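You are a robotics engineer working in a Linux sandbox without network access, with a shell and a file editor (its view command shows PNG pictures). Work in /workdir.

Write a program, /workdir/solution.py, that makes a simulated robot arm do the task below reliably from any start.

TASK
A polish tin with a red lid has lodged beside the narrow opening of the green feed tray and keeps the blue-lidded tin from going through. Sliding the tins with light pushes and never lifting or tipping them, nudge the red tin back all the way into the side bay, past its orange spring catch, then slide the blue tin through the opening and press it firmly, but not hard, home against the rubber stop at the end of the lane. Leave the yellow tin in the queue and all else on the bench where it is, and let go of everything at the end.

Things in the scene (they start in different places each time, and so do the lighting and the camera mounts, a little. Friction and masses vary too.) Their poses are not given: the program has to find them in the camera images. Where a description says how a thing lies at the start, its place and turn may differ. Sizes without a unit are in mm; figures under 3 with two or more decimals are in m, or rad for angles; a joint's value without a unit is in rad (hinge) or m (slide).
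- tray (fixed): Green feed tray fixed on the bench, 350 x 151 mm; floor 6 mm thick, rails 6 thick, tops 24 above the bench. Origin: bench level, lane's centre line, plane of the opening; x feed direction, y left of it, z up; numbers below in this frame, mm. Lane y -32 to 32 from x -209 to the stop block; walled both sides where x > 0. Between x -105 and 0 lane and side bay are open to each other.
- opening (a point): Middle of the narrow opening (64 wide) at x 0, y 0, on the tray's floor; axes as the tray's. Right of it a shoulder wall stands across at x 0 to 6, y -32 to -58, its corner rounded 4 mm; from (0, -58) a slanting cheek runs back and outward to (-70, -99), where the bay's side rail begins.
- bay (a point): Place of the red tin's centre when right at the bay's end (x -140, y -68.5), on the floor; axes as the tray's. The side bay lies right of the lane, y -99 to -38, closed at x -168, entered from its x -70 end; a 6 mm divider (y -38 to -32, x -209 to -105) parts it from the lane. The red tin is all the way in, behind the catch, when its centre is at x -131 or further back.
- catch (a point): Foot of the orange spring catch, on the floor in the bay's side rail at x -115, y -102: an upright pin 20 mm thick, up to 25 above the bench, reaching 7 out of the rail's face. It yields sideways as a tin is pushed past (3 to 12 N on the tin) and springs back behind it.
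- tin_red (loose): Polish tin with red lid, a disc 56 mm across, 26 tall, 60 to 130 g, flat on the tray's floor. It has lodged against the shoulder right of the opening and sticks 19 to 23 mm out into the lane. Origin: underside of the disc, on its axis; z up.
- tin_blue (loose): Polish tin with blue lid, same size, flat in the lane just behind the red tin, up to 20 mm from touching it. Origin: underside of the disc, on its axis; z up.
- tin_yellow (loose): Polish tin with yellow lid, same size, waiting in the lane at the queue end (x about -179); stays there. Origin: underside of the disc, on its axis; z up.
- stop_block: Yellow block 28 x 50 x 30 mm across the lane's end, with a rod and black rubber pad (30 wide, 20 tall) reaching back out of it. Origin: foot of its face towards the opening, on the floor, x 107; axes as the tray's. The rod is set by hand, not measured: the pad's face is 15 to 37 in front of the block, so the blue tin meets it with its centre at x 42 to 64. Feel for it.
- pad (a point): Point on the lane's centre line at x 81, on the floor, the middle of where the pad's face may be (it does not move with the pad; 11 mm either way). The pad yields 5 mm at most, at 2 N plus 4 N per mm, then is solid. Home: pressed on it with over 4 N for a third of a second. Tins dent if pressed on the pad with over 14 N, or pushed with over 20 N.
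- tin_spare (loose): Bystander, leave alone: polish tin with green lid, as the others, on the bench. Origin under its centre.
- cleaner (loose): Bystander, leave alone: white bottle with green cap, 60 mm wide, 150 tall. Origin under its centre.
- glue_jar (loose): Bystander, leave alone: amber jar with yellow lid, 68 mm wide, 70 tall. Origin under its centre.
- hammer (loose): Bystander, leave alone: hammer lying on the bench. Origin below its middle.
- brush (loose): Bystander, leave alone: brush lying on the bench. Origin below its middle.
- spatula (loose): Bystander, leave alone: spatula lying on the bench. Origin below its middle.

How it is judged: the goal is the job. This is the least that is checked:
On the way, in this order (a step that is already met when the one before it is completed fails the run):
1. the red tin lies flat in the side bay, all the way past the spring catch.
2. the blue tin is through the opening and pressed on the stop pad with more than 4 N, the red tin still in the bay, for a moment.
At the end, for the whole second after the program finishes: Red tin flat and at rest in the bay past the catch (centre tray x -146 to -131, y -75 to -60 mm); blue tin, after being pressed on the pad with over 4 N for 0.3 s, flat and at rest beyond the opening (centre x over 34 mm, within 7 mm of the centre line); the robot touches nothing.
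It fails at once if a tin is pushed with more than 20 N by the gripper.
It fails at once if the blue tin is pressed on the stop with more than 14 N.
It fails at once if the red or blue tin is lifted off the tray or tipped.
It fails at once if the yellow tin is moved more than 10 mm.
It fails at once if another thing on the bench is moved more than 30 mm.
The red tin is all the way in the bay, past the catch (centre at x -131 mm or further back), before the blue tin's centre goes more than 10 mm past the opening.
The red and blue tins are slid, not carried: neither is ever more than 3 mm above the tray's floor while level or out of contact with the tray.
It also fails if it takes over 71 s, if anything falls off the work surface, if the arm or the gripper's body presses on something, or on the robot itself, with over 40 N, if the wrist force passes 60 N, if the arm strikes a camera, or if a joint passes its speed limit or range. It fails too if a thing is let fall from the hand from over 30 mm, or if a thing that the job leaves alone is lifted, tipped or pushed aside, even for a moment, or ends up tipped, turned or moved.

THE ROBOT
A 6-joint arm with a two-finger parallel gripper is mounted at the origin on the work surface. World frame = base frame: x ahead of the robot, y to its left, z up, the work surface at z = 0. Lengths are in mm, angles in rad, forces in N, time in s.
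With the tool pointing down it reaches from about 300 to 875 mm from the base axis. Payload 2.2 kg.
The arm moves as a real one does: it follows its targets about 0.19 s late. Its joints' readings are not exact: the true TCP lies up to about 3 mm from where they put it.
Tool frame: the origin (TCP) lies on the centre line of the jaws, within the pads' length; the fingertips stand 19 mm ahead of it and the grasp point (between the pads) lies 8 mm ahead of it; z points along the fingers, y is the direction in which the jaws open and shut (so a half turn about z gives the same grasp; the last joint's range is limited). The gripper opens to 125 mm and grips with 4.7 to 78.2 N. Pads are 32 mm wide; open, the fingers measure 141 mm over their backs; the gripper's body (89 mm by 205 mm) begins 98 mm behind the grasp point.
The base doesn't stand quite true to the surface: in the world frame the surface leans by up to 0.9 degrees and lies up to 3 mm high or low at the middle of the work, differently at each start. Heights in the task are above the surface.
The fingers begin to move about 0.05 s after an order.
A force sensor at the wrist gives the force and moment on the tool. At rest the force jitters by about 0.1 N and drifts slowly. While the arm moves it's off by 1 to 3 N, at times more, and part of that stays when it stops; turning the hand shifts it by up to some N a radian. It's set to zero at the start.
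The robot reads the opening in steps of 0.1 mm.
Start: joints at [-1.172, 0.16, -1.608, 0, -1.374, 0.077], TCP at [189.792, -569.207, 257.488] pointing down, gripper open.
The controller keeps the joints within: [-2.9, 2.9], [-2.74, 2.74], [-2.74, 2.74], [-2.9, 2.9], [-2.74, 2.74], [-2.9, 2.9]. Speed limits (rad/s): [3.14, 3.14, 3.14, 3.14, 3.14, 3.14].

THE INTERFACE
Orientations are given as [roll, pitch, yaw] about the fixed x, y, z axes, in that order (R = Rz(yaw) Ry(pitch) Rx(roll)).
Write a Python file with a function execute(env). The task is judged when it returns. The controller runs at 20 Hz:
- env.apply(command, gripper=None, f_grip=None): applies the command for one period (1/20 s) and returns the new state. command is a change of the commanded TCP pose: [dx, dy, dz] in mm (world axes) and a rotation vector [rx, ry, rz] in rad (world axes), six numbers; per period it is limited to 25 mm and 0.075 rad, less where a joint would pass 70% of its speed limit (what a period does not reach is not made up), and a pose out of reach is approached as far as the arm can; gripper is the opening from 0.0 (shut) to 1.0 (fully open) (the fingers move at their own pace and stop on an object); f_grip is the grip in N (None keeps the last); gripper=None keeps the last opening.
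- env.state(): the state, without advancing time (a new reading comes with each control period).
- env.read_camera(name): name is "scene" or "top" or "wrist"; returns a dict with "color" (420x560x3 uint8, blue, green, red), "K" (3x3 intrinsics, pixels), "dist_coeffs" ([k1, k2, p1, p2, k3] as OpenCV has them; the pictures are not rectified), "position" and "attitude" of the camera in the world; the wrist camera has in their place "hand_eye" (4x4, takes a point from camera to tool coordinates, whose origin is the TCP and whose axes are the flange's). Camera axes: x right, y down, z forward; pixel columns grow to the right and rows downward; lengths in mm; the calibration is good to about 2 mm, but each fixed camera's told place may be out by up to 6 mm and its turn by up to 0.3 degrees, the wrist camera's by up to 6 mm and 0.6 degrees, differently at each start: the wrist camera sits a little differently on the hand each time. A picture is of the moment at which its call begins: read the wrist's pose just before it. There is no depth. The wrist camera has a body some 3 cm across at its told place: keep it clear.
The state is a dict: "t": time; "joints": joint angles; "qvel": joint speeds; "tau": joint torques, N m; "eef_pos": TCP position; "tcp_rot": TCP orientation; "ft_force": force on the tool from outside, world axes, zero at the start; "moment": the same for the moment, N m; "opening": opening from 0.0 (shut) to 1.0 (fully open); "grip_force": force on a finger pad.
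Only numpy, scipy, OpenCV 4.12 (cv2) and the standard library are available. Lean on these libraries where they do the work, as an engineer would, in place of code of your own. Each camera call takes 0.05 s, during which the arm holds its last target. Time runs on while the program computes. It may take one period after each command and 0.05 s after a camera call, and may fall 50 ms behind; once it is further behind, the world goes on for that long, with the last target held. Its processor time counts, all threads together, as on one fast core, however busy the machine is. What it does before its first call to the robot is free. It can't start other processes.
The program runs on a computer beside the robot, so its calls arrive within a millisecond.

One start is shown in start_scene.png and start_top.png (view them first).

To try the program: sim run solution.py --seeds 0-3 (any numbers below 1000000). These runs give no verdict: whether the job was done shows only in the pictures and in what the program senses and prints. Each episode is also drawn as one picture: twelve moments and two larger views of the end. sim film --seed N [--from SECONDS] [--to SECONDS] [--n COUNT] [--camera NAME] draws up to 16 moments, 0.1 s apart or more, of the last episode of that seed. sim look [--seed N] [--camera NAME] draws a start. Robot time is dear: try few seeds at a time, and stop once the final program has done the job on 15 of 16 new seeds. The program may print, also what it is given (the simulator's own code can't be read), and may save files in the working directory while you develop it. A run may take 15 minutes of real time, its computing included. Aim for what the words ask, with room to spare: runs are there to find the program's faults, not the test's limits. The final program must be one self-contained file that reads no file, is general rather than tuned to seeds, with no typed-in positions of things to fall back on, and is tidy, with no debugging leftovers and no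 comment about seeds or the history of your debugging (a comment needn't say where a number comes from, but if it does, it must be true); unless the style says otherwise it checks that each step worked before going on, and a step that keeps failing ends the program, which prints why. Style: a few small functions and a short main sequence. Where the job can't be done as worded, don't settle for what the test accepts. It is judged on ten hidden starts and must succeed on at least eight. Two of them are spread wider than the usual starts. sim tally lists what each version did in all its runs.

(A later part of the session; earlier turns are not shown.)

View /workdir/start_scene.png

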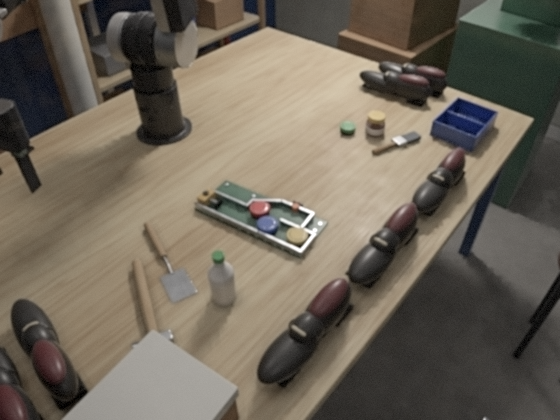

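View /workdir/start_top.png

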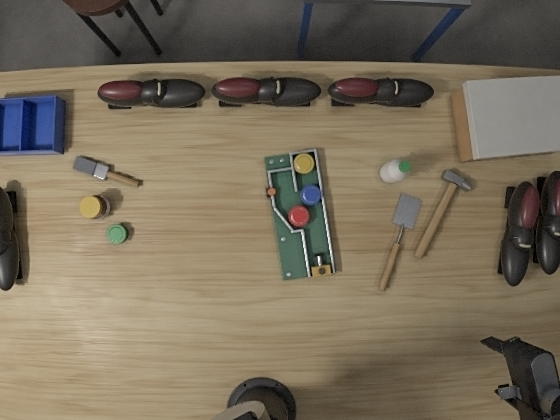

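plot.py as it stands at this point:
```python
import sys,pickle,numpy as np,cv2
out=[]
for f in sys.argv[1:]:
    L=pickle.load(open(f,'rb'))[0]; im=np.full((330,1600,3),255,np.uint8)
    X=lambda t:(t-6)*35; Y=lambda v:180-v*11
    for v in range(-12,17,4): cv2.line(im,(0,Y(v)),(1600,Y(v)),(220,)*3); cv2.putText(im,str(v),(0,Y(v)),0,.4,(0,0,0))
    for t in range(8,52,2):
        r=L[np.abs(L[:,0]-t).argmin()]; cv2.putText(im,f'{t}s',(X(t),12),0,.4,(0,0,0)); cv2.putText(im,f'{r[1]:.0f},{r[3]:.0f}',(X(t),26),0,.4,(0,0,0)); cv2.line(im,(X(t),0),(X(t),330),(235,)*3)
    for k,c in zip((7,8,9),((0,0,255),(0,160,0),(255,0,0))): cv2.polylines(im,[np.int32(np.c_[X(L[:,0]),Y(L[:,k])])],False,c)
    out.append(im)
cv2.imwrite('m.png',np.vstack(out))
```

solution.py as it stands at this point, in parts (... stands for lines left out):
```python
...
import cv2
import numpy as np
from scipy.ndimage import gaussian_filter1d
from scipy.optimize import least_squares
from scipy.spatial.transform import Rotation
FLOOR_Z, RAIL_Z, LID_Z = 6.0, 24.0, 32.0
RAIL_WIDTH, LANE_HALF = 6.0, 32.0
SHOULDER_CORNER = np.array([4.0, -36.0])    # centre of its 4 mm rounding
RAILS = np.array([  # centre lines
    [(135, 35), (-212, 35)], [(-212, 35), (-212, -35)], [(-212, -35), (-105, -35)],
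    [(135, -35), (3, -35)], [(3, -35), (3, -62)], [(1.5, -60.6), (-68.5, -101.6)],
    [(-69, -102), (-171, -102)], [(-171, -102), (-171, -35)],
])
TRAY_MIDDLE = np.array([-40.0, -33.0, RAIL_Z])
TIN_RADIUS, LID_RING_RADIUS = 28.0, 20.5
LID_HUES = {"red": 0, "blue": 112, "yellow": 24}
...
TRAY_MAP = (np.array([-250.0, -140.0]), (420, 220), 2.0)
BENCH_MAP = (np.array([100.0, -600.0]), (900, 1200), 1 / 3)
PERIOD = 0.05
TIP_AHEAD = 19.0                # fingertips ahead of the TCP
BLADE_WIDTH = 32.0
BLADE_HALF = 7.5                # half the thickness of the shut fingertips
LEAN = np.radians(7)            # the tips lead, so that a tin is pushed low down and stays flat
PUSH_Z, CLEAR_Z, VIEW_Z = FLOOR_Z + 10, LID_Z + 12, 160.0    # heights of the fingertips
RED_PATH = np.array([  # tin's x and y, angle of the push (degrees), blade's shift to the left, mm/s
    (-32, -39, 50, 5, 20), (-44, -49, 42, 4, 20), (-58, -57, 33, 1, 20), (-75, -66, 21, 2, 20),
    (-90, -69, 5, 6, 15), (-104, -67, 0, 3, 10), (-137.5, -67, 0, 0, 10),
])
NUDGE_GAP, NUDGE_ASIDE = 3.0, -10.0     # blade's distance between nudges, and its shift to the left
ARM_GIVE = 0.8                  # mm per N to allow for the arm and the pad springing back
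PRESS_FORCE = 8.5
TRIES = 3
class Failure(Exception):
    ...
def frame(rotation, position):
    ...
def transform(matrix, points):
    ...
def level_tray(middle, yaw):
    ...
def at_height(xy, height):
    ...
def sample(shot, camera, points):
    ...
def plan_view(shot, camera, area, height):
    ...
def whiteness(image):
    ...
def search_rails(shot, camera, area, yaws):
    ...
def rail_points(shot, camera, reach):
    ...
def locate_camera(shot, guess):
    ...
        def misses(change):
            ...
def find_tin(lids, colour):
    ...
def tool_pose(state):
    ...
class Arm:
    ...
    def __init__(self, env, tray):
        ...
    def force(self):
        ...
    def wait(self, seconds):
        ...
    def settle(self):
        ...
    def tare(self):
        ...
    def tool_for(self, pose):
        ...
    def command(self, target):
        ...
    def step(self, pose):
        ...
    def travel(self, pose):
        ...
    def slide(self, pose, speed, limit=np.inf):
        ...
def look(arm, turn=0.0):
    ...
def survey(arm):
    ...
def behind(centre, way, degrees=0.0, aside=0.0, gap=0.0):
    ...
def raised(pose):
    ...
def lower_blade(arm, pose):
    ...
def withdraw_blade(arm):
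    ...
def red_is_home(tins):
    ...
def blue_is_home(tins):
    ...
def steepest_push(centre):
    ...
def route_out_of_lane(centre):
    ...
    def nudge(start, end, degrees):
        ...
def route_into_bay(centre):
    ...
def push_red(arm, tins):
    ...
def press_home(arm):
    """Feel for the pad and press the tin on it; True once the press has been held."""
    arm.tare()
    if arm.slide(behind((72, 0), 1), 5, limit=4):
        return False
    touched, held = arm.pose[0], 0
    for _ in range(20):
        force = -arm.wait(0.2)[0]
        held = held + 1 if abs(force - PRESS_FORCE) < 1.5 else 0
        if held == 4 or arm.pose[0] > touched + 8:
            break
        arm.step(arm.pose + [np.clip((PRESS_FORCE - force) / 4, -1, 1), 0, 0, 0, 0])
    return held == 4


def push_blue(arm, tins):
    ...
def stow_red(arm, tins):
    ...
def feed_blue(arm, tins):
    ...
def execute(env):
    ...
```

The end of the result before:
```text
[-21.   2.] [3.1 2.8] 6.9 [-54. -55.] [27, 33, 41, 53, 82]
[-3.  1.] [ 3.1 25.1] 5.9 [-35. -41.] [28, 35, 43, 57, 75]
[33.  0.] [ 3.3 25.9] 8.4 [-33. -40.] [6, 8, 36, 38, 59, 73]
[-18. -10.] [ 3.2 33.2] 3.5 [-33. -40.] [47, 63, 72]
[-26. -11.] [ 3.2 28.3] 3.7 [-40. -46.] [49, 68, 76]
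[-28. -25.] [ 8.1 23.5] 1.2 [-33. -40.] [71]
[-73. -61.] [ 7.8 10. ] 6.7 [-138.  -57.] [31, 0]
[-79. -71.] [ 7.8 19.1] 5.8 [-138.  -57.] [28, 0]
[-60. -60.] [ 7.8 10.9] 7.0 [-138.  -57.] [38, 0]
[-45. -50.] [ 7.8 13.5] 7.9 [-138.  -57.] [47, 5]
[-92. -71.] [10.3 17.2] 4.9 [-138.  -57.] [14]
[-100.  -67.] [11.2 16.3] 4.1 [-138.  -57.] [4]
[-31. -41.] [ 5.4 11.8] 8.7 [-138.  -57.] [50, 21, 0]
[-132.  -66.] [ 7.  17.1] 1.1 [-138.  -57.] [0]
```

```bash
cd /workdir; sed -i 's/(t-6)\*35/(t-6)*25/; s/range(8,52,2)/range(8,70,3)/' plot.py; cat solution.py hook.py > dev.py; for s in 17 24 35 80; do sim run dev.py --seeds $s; done; python3 plot.py $(ls -tr d/r_*|tail -4)
```

View /workdir/m.png

```text
seed 17: ran (56.97 s, 0.97 s of it while the program computed)
  peaks (forces smoothed over 0.04 s; joint_speed as a share of its limit): {'wrist_N': 8.27, 'joint_speed': 0.44}
  printed:
    t4.3 [-20.    0.5] [-83.5  -0.5] [-180.    3.] [619.8 -20.3  29.3] [ -0.9   0.4 175.2]
    t8.8 [-20.   0.] [-83.5  -1. ] [-180.5    3. ] [616.4 -28.1  29.3] [ -0.6  -0.2 175.2]
    t23.0 [-47. -53.] [-93.5  -2.5] [-180.    3.] [616.5 -28.1  29.2] [ -0.5  -0.1 175.2]
    t37.4 [-138.   -66.5] [-93.5  -2.5] [-180.    3.] [616.5 -28.1  29.3] [ -0.6  -0.2 175.3]
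    t55.7 [-138.   -66.5] [45.  -2.5] [-180.5    3. ] [616.5 -28.1  29.2] [ -0.7  -0.1 175.2]
    Done: red tin at [-138.   -66.5], blue tin at [45.  -2.5], yellow tin at [-180.5    3. ]
    d/r_1799188708_54067.pkl
seed 17 drawn, picture: /workdir/pics/film_8_17.png
1 run
seed 24: ran (57.96 s, 0.96 s of it while the program computed)
  peaks (forces smoothed over 0.04 s; joint_speed as a share of its limit): {'wrist_N': 8.16, 'joint_speed': 0.45}
  printed:
    t4.4 [-2.  -1.5] [-83.5   2.5] [-178.5   -2.5] [553.2 -72.6  21.7] [  -1.1    0.4 -179.4]
    t8.9 [-2.  -1.5] [-83.    2.5] [-178.5   -2.5] [561.9 -84.5  22.1] [  -0.7    0.7 -179.4]
    t21.8 [-31.5 -40. ] [-83.    2.5] [-178.5   -2.5] [561.7 -84.5  22.1] [  -0.7    0.7 -179.4]
    t37.3 [-137.5  -66.5] [-83.    2.5] [-178.5   -2.5] [561.9 -84.4  22.3] [  -0.6    0.6 -179.4]
    t56.7 [-137.5  -66.5] [54.5  2.5] [-178.5   -2.5] [561.8 -84.4  21.7] [  -0.9    0.8 -179.4]
    Done: red tin at [-137.5  -66.5], blue tin at [54.5  2.5], yellow tin at [-178.5   -2.5]
    d/r_1799188735_51746.pkl
seed 24 drawn, picture: /workdir/pics/film_9_24.png
1 run
seed 35: ran (44.47 s, 0.82 s of it while the program computed)
  peaks (forces smoothed over 0.04 s; joint_speed as a share of its limit): {'wrist_N': 8.42, 'joint_speed': 0.44}
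  printed:
    t4.7 [-74. -61.] [-82.5   3. ] [-178.5   -0.5] [556.3 -86.4  19.7] [  -0.5   -0.3 -164.1]
    t9.2 [-74.  -61.5] [-82.5   2.5] [-178.5   -0.5] [552.6 -81.   19.6] [  -0.5    0.4 -164.1]
    t22.2 [-137.5  -66.5] [-82.5   2.5] [-178.5   -0.5] [552.5 -81.   19.7] [  -0.7    0.4 -164.1]
    t43.2 [-137.5  -66.5] [63.  3.] [-178.5   -0.5] [552.6 -80.9  19.7] [  -0.7    0.3 -164.1]
    Done: red tin at [-137.5  -66.5], blue tin at [63.  3.], yellow tin at [-178.5   -0.5]
    d/r_1799188758_53607.pkl
seed 35 drawn, picture: /workdir/pics/film_10_35.png
1 run
seed 80: ran (62.73 s, 0.93 s of it while the program computed)
  peaks (forces smoothed over 0.04 s; joint_speed as a share of its limit): {'wrist_N': 7.97, 'joint_speed': 0.44}
  printed:
    t4.4 [32. -1.] [-83.   0.] [-179.   -1.] [ 583.6 -140.1   22.2] [  -0.5    0.5 -176.4]
    t8.9 [32. -1.] [-83.   -0.5] [-179.   -1.] [ 592. -142.   22.] [  -1.2    0.9 -176.4]
    t25.0 [-31.5 -39.5] [-83.   -0.5] [-179.5   -1. ] [ 591.9 -141.9   21.9] [  -1.3    1.  -176.4]
    t40.6 [-138.   -66.5] [-83.   -0.5] [-179.5   -1. ] [ 591.9 -141.9   21.9] [  -1.3    1.1 -176.4]
    t61.4 [-137.5  -66.5] [61.  1.] [-179.   -1.] [ 592.  -141.9   22.2] [  -1.4    0.8 -176.4]
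    Done: red tin at [-137.5  -66.5], blue tin at [61.  1.], yellow tin at [-179.   -1.]
    d/r_1799188788_51684.pkl
seed 80 drawn, picture: /workdir/pics/film_11_80.png
1 run
```

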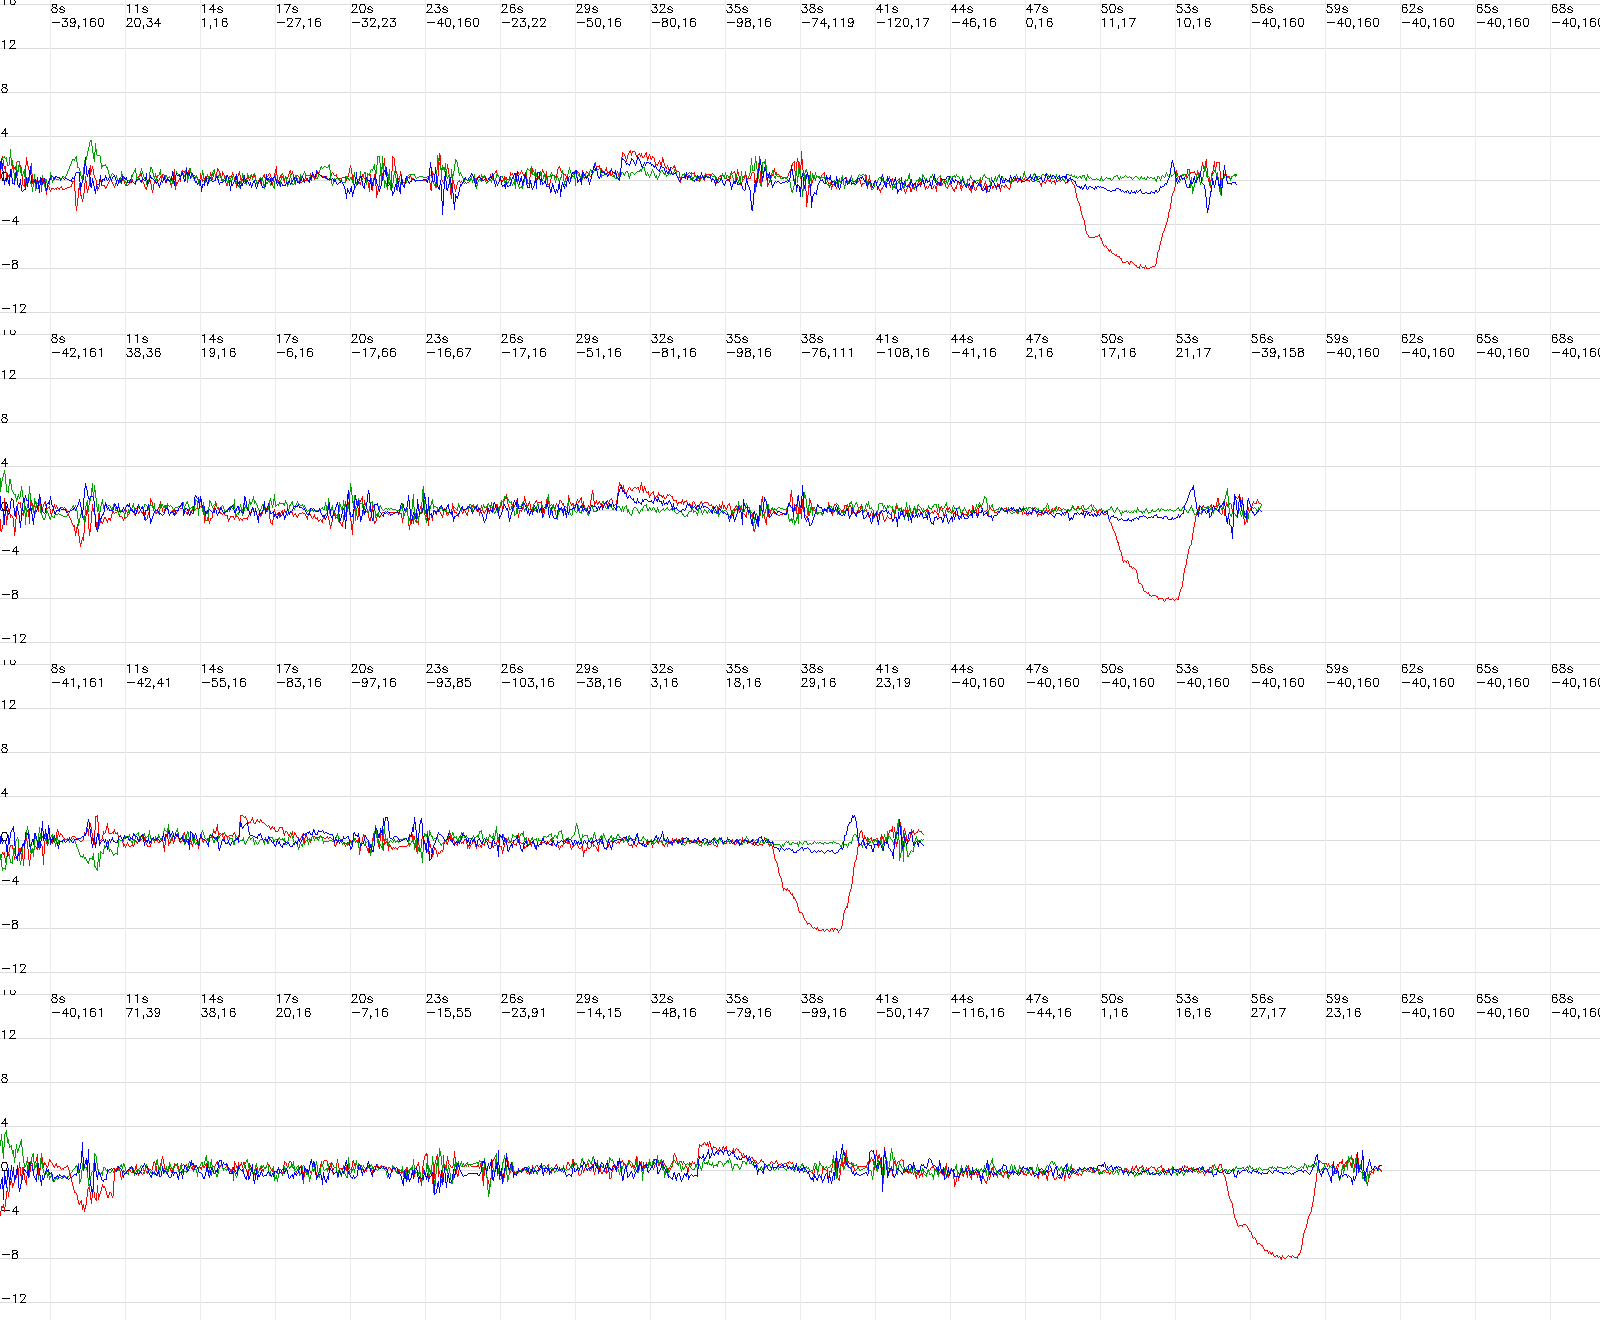

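```bash
cd /workdir; sed -i 's/behind((72, 0), 1)/behind((74, 0), 1)/' solution.py; sed -n '1,48p;160,420p' solution.py; awk 'length>105' solution.py
```

```text
"""Clear the jam in the feed tray: red tin back into the side bay, blue tin home on the stop.

The shut fingers serve as a flat blade that pushes the tins. Lengths are in mm, forces in N,
and places are in the tray's frame unless they are said to be in the world's.
"""
import cv2
import numpy as np
from scipy.ndimage import gaussian_filter1d
from scipy.optimize import least_squares
from scipy.spatial.transform import Rotation

FLOOR_Z, RAIL_Z, LID_Z = 6.0, 24.0, 32.0
RAIL_WIDTH, LANE_HALF = 6.0, 32.0
SHOULDER_CORNER = np.array([4.0, -36.0])    # centre of its 4 mm rounding
RAILS = np.array([  # centre lines
    [(135, 35), (-212, 35)], [(-212, 35), (-212, -35)], [(-212, -35), (-105, -35)],
    [(135, -35), (3, -35)], [(3, -35), (3, -62)], [(1.5, -60.6), (-68.5, -101.6)],
    [(-69, -102), (-171, -102)], [(-171, -102), (-171, -35)],
])
TRAY_MIDDLE = np.array([-40.0, -33.0, RAIL_Z])
TIN_RADIUS, LID_RING_RADIUS = 28.0, 20.5
LID_HUES = {"red": 0, "blue": 112, "yellow": 24}

# Areas that pictures are mapped to: corner, size, pixels per mm.
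TRAY_MAP = (np.array([-250.0, -140.0]), (420, 220), 2.0)
BENCH_MAP = (np.array([100.0, -600.0]), (900, 1200), 1 / 3)

PERIOD = 0.05
TIP_AHEAD = 19.0                # fingertips ahead of the TCP
BLADE_WIDTH = 32.0
BLADE_HALF = 7.5                # half the thickness of the shut fingertips
LEAN = np.radians(7)            # the tips lead, so that a tin is pushed low down and stays flat
PUSH_Z, CLEAR_Z, VIEW_Z = FLOOR_Z + 10, LID_Z + 12, 160.0    # heights of the fingertips
RED_PATH = np.array([  # tin's x and y, angle of the push (degrees), blade's shift to the left, mm/s
    (-32, -39, 50, 5, 20), (-44, -49, 42, 4, 20), (-58, -57, 33, 1, 20), (-75, -66, 21, 2, 20),
    (-90, -69, 5, 6, 15), (-104, -67, 0, 3, 10), (-137.5, -67, 0, 0, 10),
])
NUDGE_GAP, NUDGE_ASIDE = 3.0, -10.0     # blade's distance between nudges, and its shift to the left
ARM_GIVE = 0.8                  # mm per N to allow for the arm and the pad springing back
PRESS_FORCE = 8.5
TRIES = 3


class Failure(Exception):
    """A step of the job did not work."""


# ---------------------------------------------------------------- geometry
    corner, _, scale = TRAY_MAP
    hue, saturation, _ = cv2.split(cv2.cvtColor(cv2.blur(lids, (3, 3)), cv2.COLOR_BGR2HSV))
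    coloured = (np.abs((np.int32(hue) - LID_HUES[colour] + 90) % 180 - 90) < 10) & (saturation > 55)
    reach = int(TIN_RADIUS * scale)
    radius = np.hypot(*np.mgrid[-reach:reach + 1, -reach:reach + 1]) / scale
    disc = np.float32(radius < TIN_RADIUS)
    cover = cv2.filter2D(np.float32(coloured), -1, disc / disc.sum())
    y, x = np.indices(cover.shape) / scale + corner[::-1, None, None]
    cover *= (x > -190) & (x < 80) & (y > -80) & (y < 12)    # where a centre can be, with a margin
    if cover.max() < 0.5:
        raise Failure(f"the {colour} tin is not to be seen on the tray")
    ring = np.float32(np.exp(-(radius - LID_RING_RADIUS) ** 2 / 2))
    lines = cv2.morphologyEx(np.ptp(lids, axis=2), cv2.MORPH_BLACKHAT, np.ones((9, 9), np.uint8))
    score = cv2.filter2D(np.float32(np.minimum(lines, 40)), -1, ring)
    best = cv2.minMaxLoc(score, np.uint8(cover > 0.85 * cover.max()))[3]
    return corner + np.array(best) / scale


# ---------------------------------------------------------------- the arm

def tool_pose(state):
    return frame(Rotation.from_euler("xyz", state["tcp_rot"]), state["eef_pos"])


class Arm:
    """Moves the blade over the tray. A blade pose is (x, y, z, turn, lean) of the fingertips;
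    with no turn the blade stands across the lane, and with lean > 0 its tips lead towards +x."""

    def __init__(self, env, tray):
        self.env, self.tray = env, tray
        self.pose = None
        self.bias, self.zero = np.zeros(3), np.zeros(3)
        self.target = tool_pose(env.state())

    def force(self):
        """Force on the blade, less the sensor's bias, which turns with the hand."""
        state = self.env.state()
        world = state["ft_force"] - tool_pose(state)[:3, :3] @ self.bias
        return self.tray[:3, :3].T @ world - self.zero

    def wait(self, seconds):
        """Hold still; returns the mean force."""
        forces = []
        for _ in range(round(seconds / PERIOD)):
            self.env.apply(np.zeros(6))
            forces.append(self.force())
        return np.mean(forces, axis=0)

    def settle(self):
        """Come to rest in free space and take the pose reached as the commanded one."""
        self.wait(0.6)
        self.target = tool_pose(self.env.state())

    def tare(self):
        self.wait(0.3)
        self.zero = self.zero + self.wait(0.2)

    def tool_for(self, pose):
        turn = Rotation.from_euler("ZX", [pose[3] + np.pi / 2, np.pi - pose[4]])
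        return self.tray @ frame(turn, pose[:3] - turn.apply([0, 0, TIP_AHEAD]))

    def command(self, target):
        turn = Rotation.from_matrix(target[:3, :3] @ self.target[:3, :3].T)
        self.env.apply(np.r_[target[:3, 3] - self.target[:3, 3], turn.as_rotvec()], gripper=0.0)
        self.target = target

    def step(self, pose):
        self.pose = np.array(pose, float)
        self.command(self.tool_for(self.pose))

    def travel(self, pose):
        """Move smoothly through free space, never turning through the last joint's limits."""
        self.pose = np.array(pose, float)
        start, end = (np.r_[tool[:3, 3], Rotation.from_matrix(tool[:3, :3] * [1, -1, -1]).as_euler("xyz")]
                      for tool in (self.target, self.tool_for(self.pose)))
        change = end - start
        seconds = 0.4 + max(np.linalg.norm(change[:3]) / 250, np.linalg.norm(change[3:]) / 0.95)
        for phase in np.linspace(0, np.pi, round(seconds / PERIOD) + 1)[1:]:
            now = start + change * (1 - np.cos(phase)) / 2
            self.command(frame(Rotation.from_euler("xyz", now[3:] + [np.pi, 0, 0]), now[:3]))

    def slide(self, pose, speed, limit=np.inf):
        """Move in a straight line. At a force over the limit, ease back and return False."""
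        distance = np.linalg.norm(pose[:3] - self.pose[:3])
        seconds = max(distance / speed, abs(pose[3] - self.pose[3]) / 0.6)
        poses = np.linspace(self.pose, pose, int(seconds / PERIOD) + 2)
        for index in range(1, len(poses)):
            self.step(poses[index])
            if np.linalg.norm(self.force()) > limit:
                self.step(poses[max(index - 5, 0)])     # the arm is about four periods behind
                return False
        return True


def look(arm, turn=0.0):
    """Look down on the tray; returns the tins' centres and the tray's pose in the world."""
    arm.travel([TRAY_MIDDLE[0], TRAY_MIDDLE[1] - 35 * np.cos(turn), VIEW_Z, turn, 0])
    arm.settle()
    shot = arm.env.read_camera("wrist")
    in_world = arm.target @ shot["hand_eye"]
    camera = locate_camera(shot, np.linalg.inv(arm.tray) @ in_world)
    lids = plan_view(shot, camera, TRAY_MAP, LID_Z)
    return {colour: find_tin(lids, colour) for colour in LID_HUES}, in_world @ np.linalg.inv(camera)


def survey(arm):
    """Look from two sides: the half turn cancels the camera's mounting error and shows the
    force sensor's bias. Returns the tins' centres."""
    trays, forces = [], []
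    for turn in (np.pi, 0.0):
        tins, tray = look(arm, turn)
        trays.append(tray)
        forces.append(arm.env.state()["ft_force"])
    arm.bias = arm.target[:3, :3].T @ (forces[1] - forces[0]) / 2
    mean = np.mean(trays, axis=0)
    middle = transform(mean, TRAY_MIDDLE)
    middle[2] = (middle[2] + RAIL_Z) / 2    # the seen and the nominal height are about equally good
    arm.tray = level_tray(middle, np.arctan2(mean[1, 0], mean[0, 0]))
    return tins


# ---------------------------------------------------------------- pushing

def behind(centre, way, degrees=0.0, aside=0.0, gap=0.0):
    """Blade pose for pushing a tin forward (way 1) or back (way -1), at an angle to the lane."""
    turn = np.radians(degrees)
    offset = Rotation.from_euler("z", turn).apply([-way * (TIN_RADIUS + BLADE_HALF + gap), aside, 0])
    return np.r_[at_height(centre, PUSH_Z) + offset, turn, way * LEAN]


def raised(pose):
    return np.r_[pose[:2], CLEAR_Z, pose[3:]]


def lower_blade(arm, pose):
    """Put the blade down into the tray. If it lands on something, rise again and return False."""
    arm.travel(raised(pose))
    arm.tare()
    if arm.slide(pose, 20, limit=5):
        return True
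    arm.slide(raised(pose), 30)
    return False


def withdraw_blade(arm):
    """Back off until the tin is free, lest the blade drag it up, then rise clear of the tray."""
    turn, lean = arm.pose[3:]
    back = -np.sign(lean) * np.array([np.cos(turn), np.sin(turn), 0, 0, 0])
    for distance in (4 + ARM_GIVE * np.linalg.norm(arm.wait(0.3)), 4):
        arm.slide(arm.pose + distance * back, 10)
        arm.wait(0.2)
        if np.linalg.norm(arm.wait(0.1)[:2]) < 2:
            break
    arm.slide(raised(arm.pose), 50)


def red_is_home(tins):
    x, y = tins["red"]
    return x < -133 and -75 < y < -60


def blue_is_home(tins):
    x, y = tins["blue"]
    return x > 36 and abs(y) < 6


def steepest_push(centre):
    """The steepest angle (degrees) at which a tin in the lane can be pushed back and to the right
    with the blade clear of the left rail and the tin clear of the shoulder's corner."""
    heel = np.array([TIN_RADIUS + NUDGE_GAP + 2 * BLADE_HALF + 2, BLADE_WIDTH / 2 + NUDGE_ASIDE])
    room = LANE_HALF - 3 - centre[1]
    by_rail = np.arcsin(min(room / np.linalg.norm(heel), 1)) - np.arctan2(heel[1], heel[0])
    away = centre - SHOULDER_CORNER
    by_corner = np.arctan2(away[1], away[0]) - np.arcsin(min((TIN_RADIUS + 5) / np.linalg.norm(away), 1))
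    return np.degrees(min(by_rail, by_corner))


def route_out_of_lane(centre):
    """Blade poses and speeds that work a tin from the lane over to the cheek. The blade turns
    only between straight nudges, as it would otherwise drag the tin along the lane."""
    def nudge(start, end, degrees):
        return [(behind(place, -1, degrees, NUDGE_ASIDE, gap), 20)
                for place, gap in ((start, NUDGE_GAP), (end, 0), (end, NUDGE_GAP))]

    route = [(behind(centre, -1, steepest_push(centre) - 4, NUDGE_ASIDE, NUDGE_GAP + 1), 20)]
    while centre[1] > -19:
        degrees = steepest_push(centre)
        heading = -np.array([np.cos(np.radians(degrees)), np.sin(np.radians(degrees))])
        end = centre + max(9, centre[0]) * heading
        route += nudge(centre, end, degrees)
        centre = end
    x = min(centre[0] - 5, RED_PATH[0, 0])
    end = np.array([x, np.interp(-x, -RED_PATH[:, 0], RED_PATH[:, 1])])
    return route + nudge(centre, end, np.degrees(np.arctan2(*(centre - end)[::-1])))[:2]


def route_into_bay(centre):
    """Blade poses and speeds that take a tin along the cheek, into the bay and past the catch."""
    degrees = np.interp(centre[0], [-104, -80, -40], [0, 27, 50])   # leaves room to put the blade down
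    route = [(behind(centre, -1, degrees, 5, gap), 15) for gap in (5, 0)]
    ahead = [*RED_PATH[:-1][RED_PATH[:-1, 0] < centre[0] - 8], RED_PATH[-1]]
    return route + [(behind((x, y), -1, degrees, aside), speed) for x, y, degrees, aside, speed in ahead]


def push_red(arm, tins):
    """Push the red tin one stage on: out of the lane if it is in it, else into the bay."""
    red = tins["red"]
    (start, _), *route = route_out_of_lane(red) if red[1] > -30 else route_into_bay(red)
    if lower_blade(arm, start):
        for pose, speed in route:
            if not arm.slide(pose, speed, limit=15):
                break
        withdraw_blade(arm)


def press_home(arm):
    """Feel for the pad and press the tin on it; True once the press has been held."""
    arm.tare()
    if arm.slide(behind((74, 0), 1), 5, limit=4):
        return False
    touched, held = arm.pose[0], 0
    for _ in range(20):
        force = -arm.wait(0.2)[0]
        held = held + 1 if abs(force - PRESS_FORCE) < 1.5 else 0
        if held == 4 or arm.pose[0] > touched + 8:
            break
        arm.step(arm.pose + [np.clip((PRESS_FORCE - force) / 4, -1, 1), 0, 0, 0, 0])
    return held == 4


def push_blue(arm, tins):
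    """Push the blue tin through the opening; True if it was then pressed on the pad."""
    blue = tins["blue"]
    room = blue[0] - tins["yellow"][0] - 2 * (TIN_RADIUS + BLADE_HALF)
    if room < 2:
        raise Failure("there is no room for the fingers between the blue and yellow tins")
    route = [(x, speed) for x, speed in ((-25, 30), (5, 15), (34, 30)) if x > blue[0]]
    start = behind(blue, 1, gap=min(room / 2, 5))
    if room < 12:
        start[4] = 0.0      # upright, the blade needs less room
    if not lower_blade(arm, start):
        return False
    through = all(arm.slide(behind((x, 0), 1), speed, limit=8) for x, speed in route)
    pressed = through and press_home(arm)
    withdraw_blade(arm)
    return pressed


def stow_red(arm, tins):
    for _ in range(TRIES + 1):
        push_red(arm, tins)
        tins, _ = look(arm)
        if red_is_home(tins):
            return tins
    raise Failure(f"the red tin will not go past the catch; it is at {tins['red']}")


def feed_blue(arm, tins):
    for _ in range(TRIES):
        pressed = push_blue(arm, tins)
        tins, _ = look(arm)
        start, end = (np.r_[tool[:3, 3], Rotation.from_matrix(tool[:3, :3] * [1, -1, -1]).as_euler("xyz")]
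```

```bash
cd /workdir; python3 - <<'E'
s=open('solution.py').read()
a=s.index('        start, end = (np.r_[tool'); b=s.index('        change = end')
s=s[:a]+'''        start, end = (np.r_[tool[:3, 3], (Rotation.from_matrix(tool[:3, :3]) * DOWN).as_euler("xyz")]
                      for tool in (self.target, self.tool_for(self.pose)))
'''+s[b:]
s=s.replace('now[3:] + [np.pi, 0, 0])','now[3:]) * DOWN')
s=s.replace('PERIOD = 0.05\n','PERIOD = 0.05\nDOWN = Rotation.from_euler("x", np.pi)\n')
s=s.replace("range(TRIES + 1):","range(TRIES + 1):      # one push more, for a tin that starts in the lane")
open('solution.py','w').write(s)
E
python3 -c "import solution" && sim run solution.py --seeds 1000-1007
```

```text
seed 1000: ran (44.91 s, 0.86 s of it while the program computed)
  peaks (forces smoothed over 0.04 s; joint_speed as a share of its limit): {'wrist_N': 8.3, 'joint_speed': 0.44}
  printed:
    Done: red tin at [-137.5  -66.5], blue tin at [50.  1.], yellow tin at [-178.5    1.5]
seed 1001: ran (43.38 s, 0.88 s of it while the program computed)
  peaks (forces smoothed over 0.04 s; joint_speed as a share of its limit): {'wrist_N': 8.18, 'joint_speed': 0.44}
  printed:
    Done: red tin at [-137.5  -66.5], blue tin at [43.  1.], yellow tin at [-179.    -1.5]
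seed 1002: ran (46.49 s, 0.89 s of it while the program computed)
  peaks (forces smoothed over 0.04 s; joint_speed as a share of its limit): {'wrist_N': 8.36, 'joint_speed': 0.44}
  printed:
    Done: red tin at [-138.   -66.5], blue tin at [60.  0.], yellow tin at [-180.    3.]
seed 1003: ran (44.43 s, 0.88 s of it while the program computed)
  peaks (forces smoothed over 0.04 s; joint_speed as a share of its limit): {'wrist_N': 7.95, 'joint_speed': 0.44}
  printed:
    Done: red tin at [-138.   -66.5], blue tin at [50.   1.5], yellow tin at [-178.5    0. ]
seed 1004: ran (44.27 s, 0.92 s of it while the program computed)
  peaks (forces smoothed over 0.04 s; joint_speed as a share of its limit): {'wrist_N': 8.47, 'joint_speed': 0.44}
  printed:
    Done: red tin at [-137.5  -66.5], blue tin at [47.  3.], yellow tin at [-180.5    0. ]
seed 1005: ran (47.14 s, 0.84 s of it while the program computed)
  peaks (forces smoothed over 0.04 s; joint_speed as a share of its limit): {'wrist_N': 8.41, 'joint_speed': 0.44}
  printed:
    Done: red tin at [-137.5  -66.5], blue tin at [60.   0.5], yellow tin at [-179.    0.]
seed 1006: ran (56.58 s, 1.02 s of it while the program computed)
  peaks (forces smoothed over 0.04 s; joint_speed as a share of its limit): {'wrist_N': 8.51, 'joint_speed': 0.44}
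  printed:
    Done: red tin at [-138.   -66.5], blue tin at [43.5 -0.5], yellow tin at [-180.    -0.5]
seed 1007: ran (45.24 s, 0.79 s of it while the program computed)
  peaks (forces smoothed over 0.04 s; joint_speed as a share of its limit): {'wrist_N': 8.15, 'joint_speed': 0.44}
  printed:
    Done: red tin at [-138.   -66.5], blue tin at [54.5 -1.5], yellow tin at [-178.5    0.5]
seed 1000 drawn, picture: /workdir/pics/film_19_1000.png
seed 1001 drawn, picture: /workdir/pics/film_19_1001.png
seed 1002 drawn, picture: /workdir/pics/film_19_1002.png
seed 1003 drawn, picture: /workdir/pics/film_19_1003.png
seed 1004 drawn, picture: /workdir/pics/film_19_1004.png
seed 1005 drawn, picture: /workdir/pics/film_19_1005.png
seed 1006 drawn, picture: /workdir/pics/film_19_1006.png
seed 1007 drawn, picture: /workdir/pics/film_19_1007.png
8 run
```

```bash
cd /workdir; sim run solution.py --seeds 1008-1015 | grep -v drawn; python3 -c "
import cv2,glob,numpy as np
I=[cv2.resize(cv2.imread(sorted(glob.glob(f'pics/film_*_{s}.png'))[-1])[675:],(640,240),interpolation=cv2.INTER_AREA) for s in range(1000,1016)]
I+=[I[0]*0]*2
cv2.imwrite('m.png',np.vstack([np.hstack(I[i:i+3]) for i in range(0,18,3)]))"; sim film --seed 1004 --from 38 --to 43 --n 12 --camera wrist; cp $(ls -t pics/part*|head -1) m2.png; sim tally
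```

View /workdir/m.png

View /workdir/m2.png

```text
seed 1008: ran (46.49 s, 0.74 s of it while the program computed)
  peaks (forces smoothed over 0.04 s; joint_speed as a share of its limit): {'wrist_N': 8.29, 'joint_speed': 0.44}
  printed:
    Done: red tin at [-137.5  -66.5], blue tin at [57.5  2. ], yellow tin at [-179.5    2.5]
seed 1009: ran (47.46 s, 0.86 s of it while the program computed)
  peaks (forces smoothed over 0.04 s; joint_speed as a share of its limit): {'wrist_N': 8.3, 'joint_speed': 0.44}
  printed:
    Done: red tin at [-137.5  -66.5], blue tin at [62.5  0. ], yellow tin at [-179.    -1.5]
seed 1010: ran (45.8 s, 0.8 s of it while the program computed)
  peaks (forces smoothed over 0.04 s; joint_speed as a share of its limit): {'wrist_N': 8.43, 'joint_speed': 0.44}
  printed:
    Done: red tin at [-137.5  -66.5], blue tin at [55.5  1.5], yellow tin at [-180.5    3. ]
seed 1011: ran (45.39 s, 0.74 s of it while the program computed)
  peaks (forces smoothed over 0.04 s; joint_speed as a share of its limit): {'wrist_N': 8.11, 'joint_speed': 0.44}
  printed:
    Done: red tin at [-137.5  -66.5], blue tin at [60.5  0.5], yellow tin at [-179.5    1. ]
seed 1012: ran (46.28 s, 0.93 s of it while the program computed)
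  peaks (forces smoothed over 0.04 s; joint_speed as a share of its limit): {'wrist_N': 8.42, 'joint_speed': 0.44}
  printed:
    Done: red tin at [-137.5  -66.5], blue tin at [56.  2.], yellow tin at [-180.    1.]
seed 1013: ran (44.61 s, 0.71 s of it while the program computed)
  peaks (forces smoothed over 0.04 s; joint_speed as a share of its limit): {'wrist_N': 7.99, 'joint_speed': 0.44}
  printed:
    Done: red tin at [-137.5  -66.5], blue tin at [52.5  1. ], yellow tin at [-178.5    1.5]
seed 1014: ran (45.73 s, 0.78 s of it while the program computed)
  peaks (forces smoothed over 0.04 s; joint_speed as a share of its limit): {'wrist_N': 7.95, 'joint_speed': 0.44}
  printed:
    Done: red tin at [-137.5  -66.5], blue tin at [56.5  1.5], yellow tin at [-178.5   -2. ]
seed 1015: ran (44.01 s, 0.71 s of it while the program computed)
  peaks (forces smoothed over 0.04 s; joint_speed as a share of its limit): {'wrist_N': 8.54, 'joint_speed': 0.44}
  printed:
    Done: red tin at [-137.5  -66.5], blue tin at [50.5 -1. ], yellow tin at [-178.5    1.5]
8 run
picture: /workdir/pics/part_2_1004.png
version 1, probe.py: 1 runs, on seeds 0; peak wrist force 1 N, highest fall 0 mm, largest shift of a thing to be left alone 0 mm
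version 2, dev.py: 1 runs, on seeds 0; peak wrist force 0 N, highest fall 0 mm, largest shift of a thing to be left alone 0 mm
version 3, dev.py: 1 runs, on seeds 0; peak wrist force 8 N, highest fall 6 mm, largest shift of a thing to be left alone 0 mm
version 4, dev.py: 4 runs, on seeds 1-4; peak wrist force 8 N, highest fall 0 mm, largest shift of a thing to be left alone 0 mm
version 5, dev.py: 4 runs, on seeds 17,24,35,80; peak wrist force 8 N, highest fall 0 mm, largest shift of a thing to be left alone 0 mm
version 6, solution.py as it stands: 16 runs, on seeds 1000-1015; peak wrist force 8 N, highest fall 0 mm, largest shift of a thing to be left alone 0 mm
```

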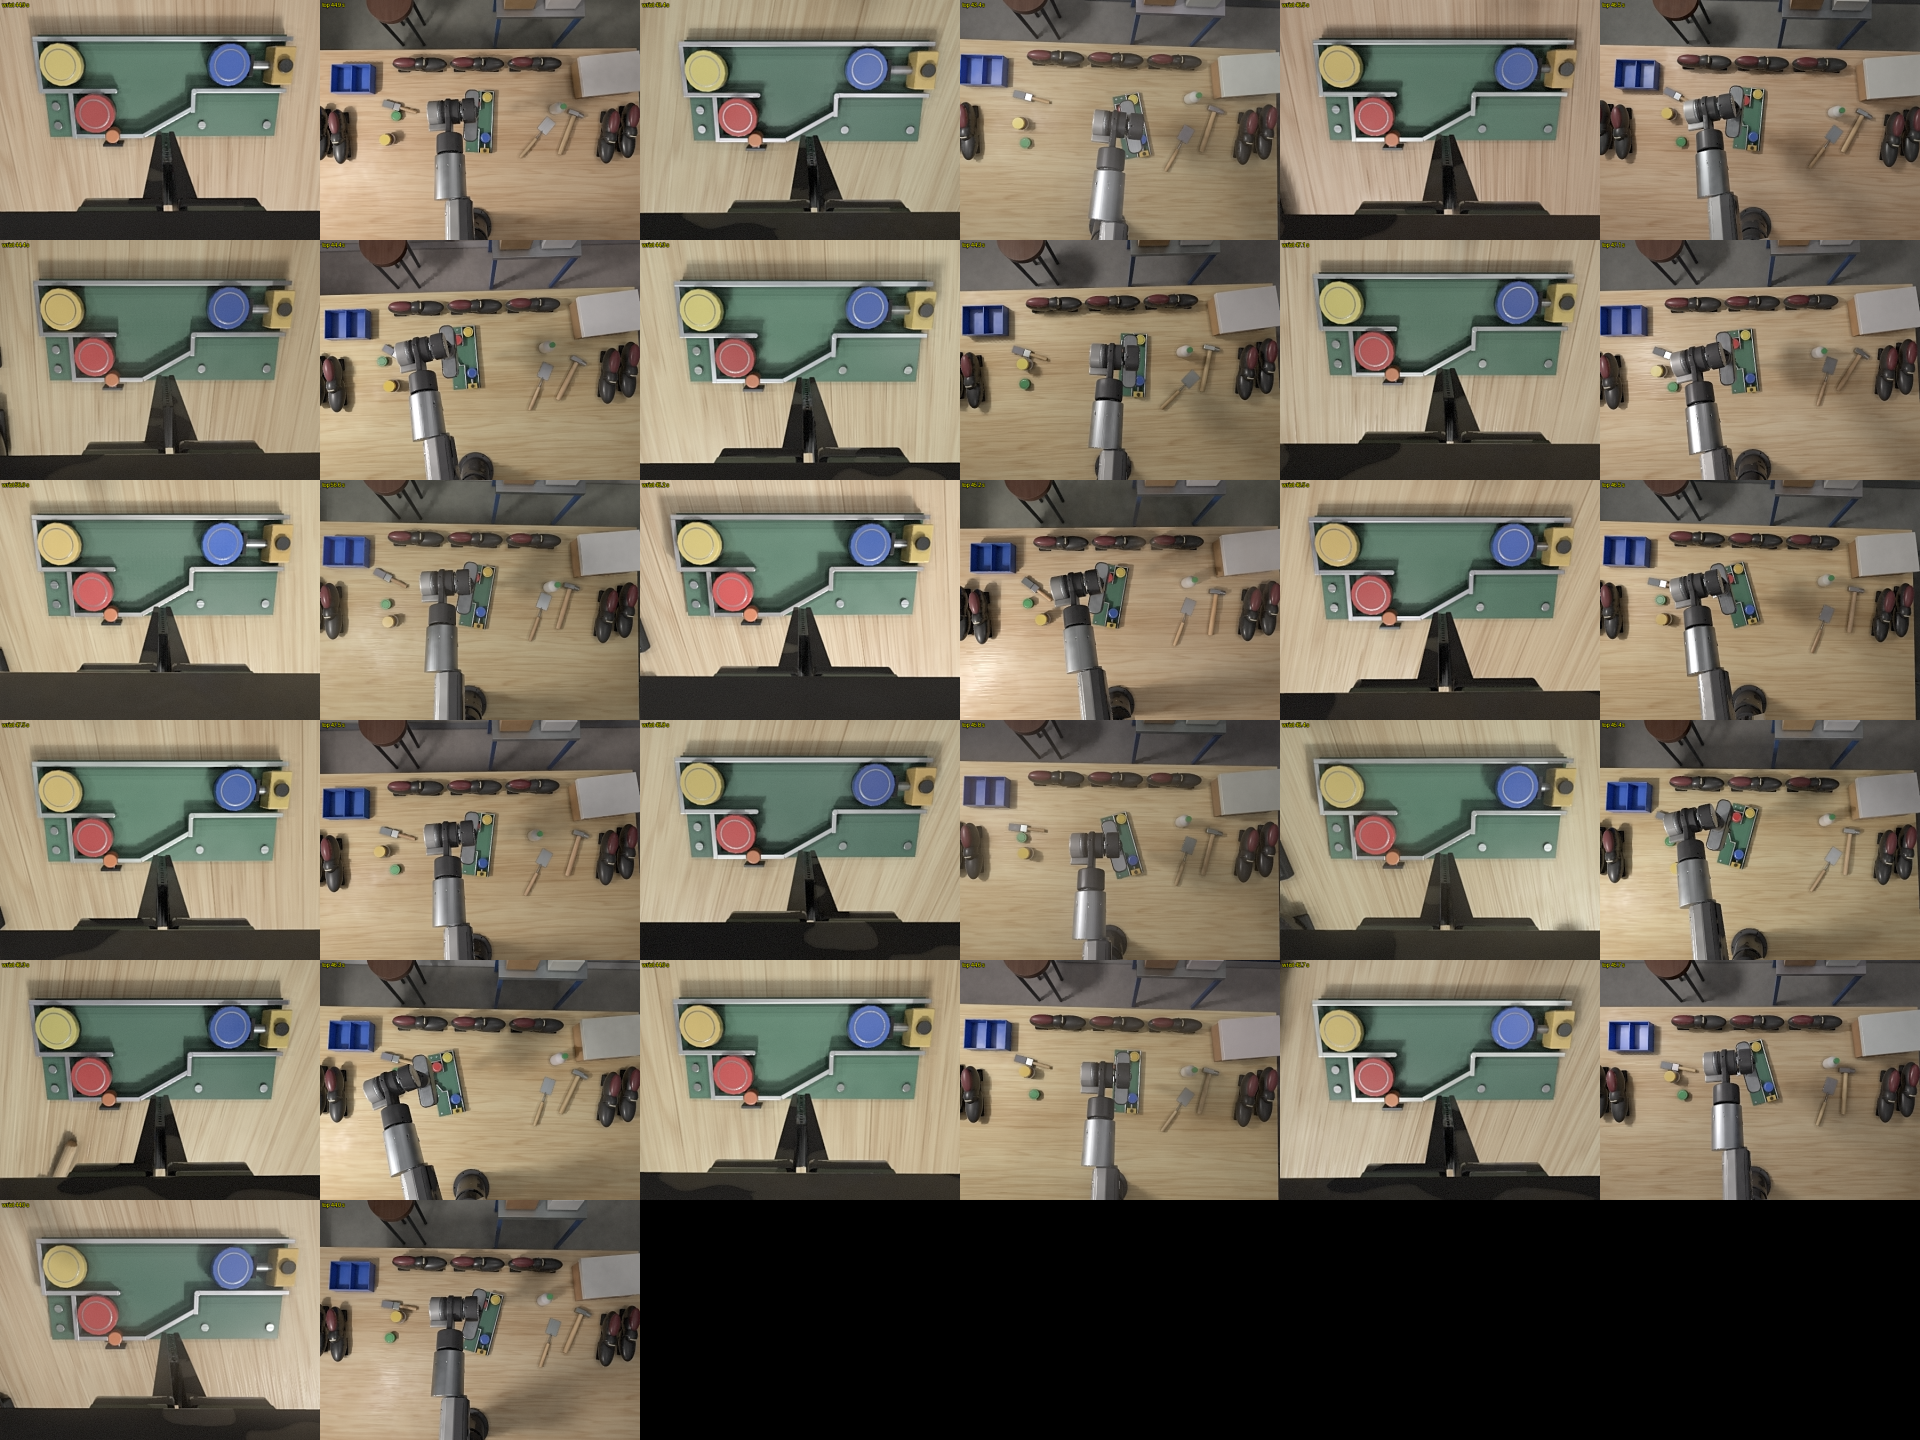

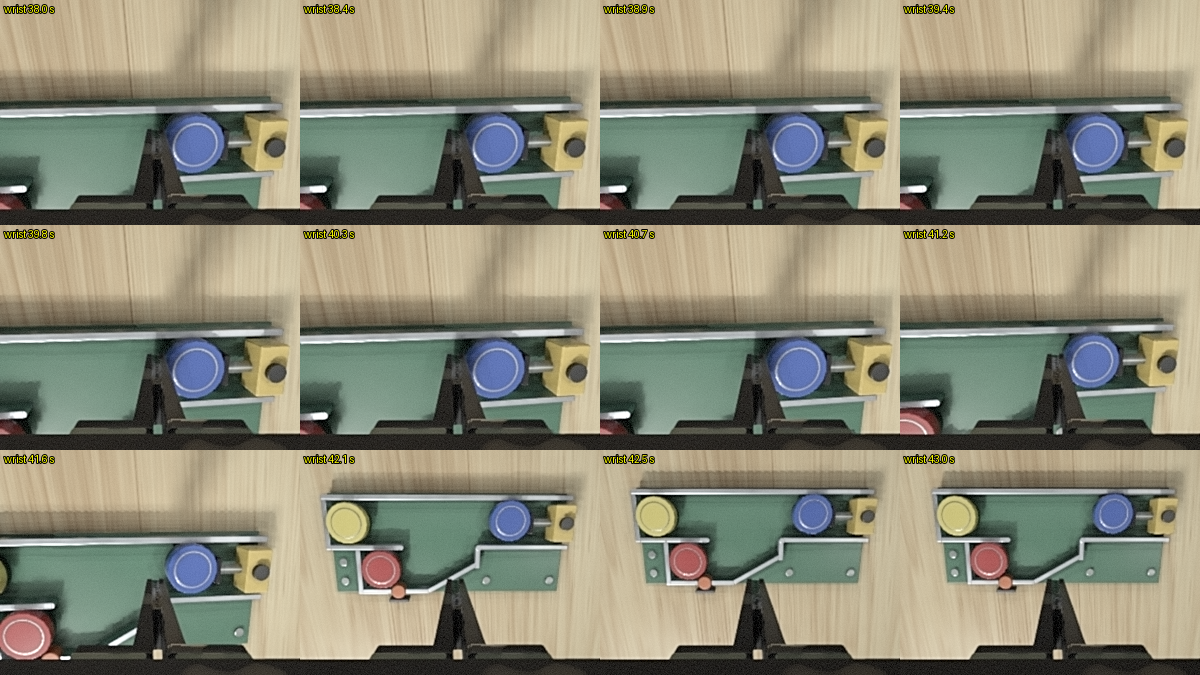

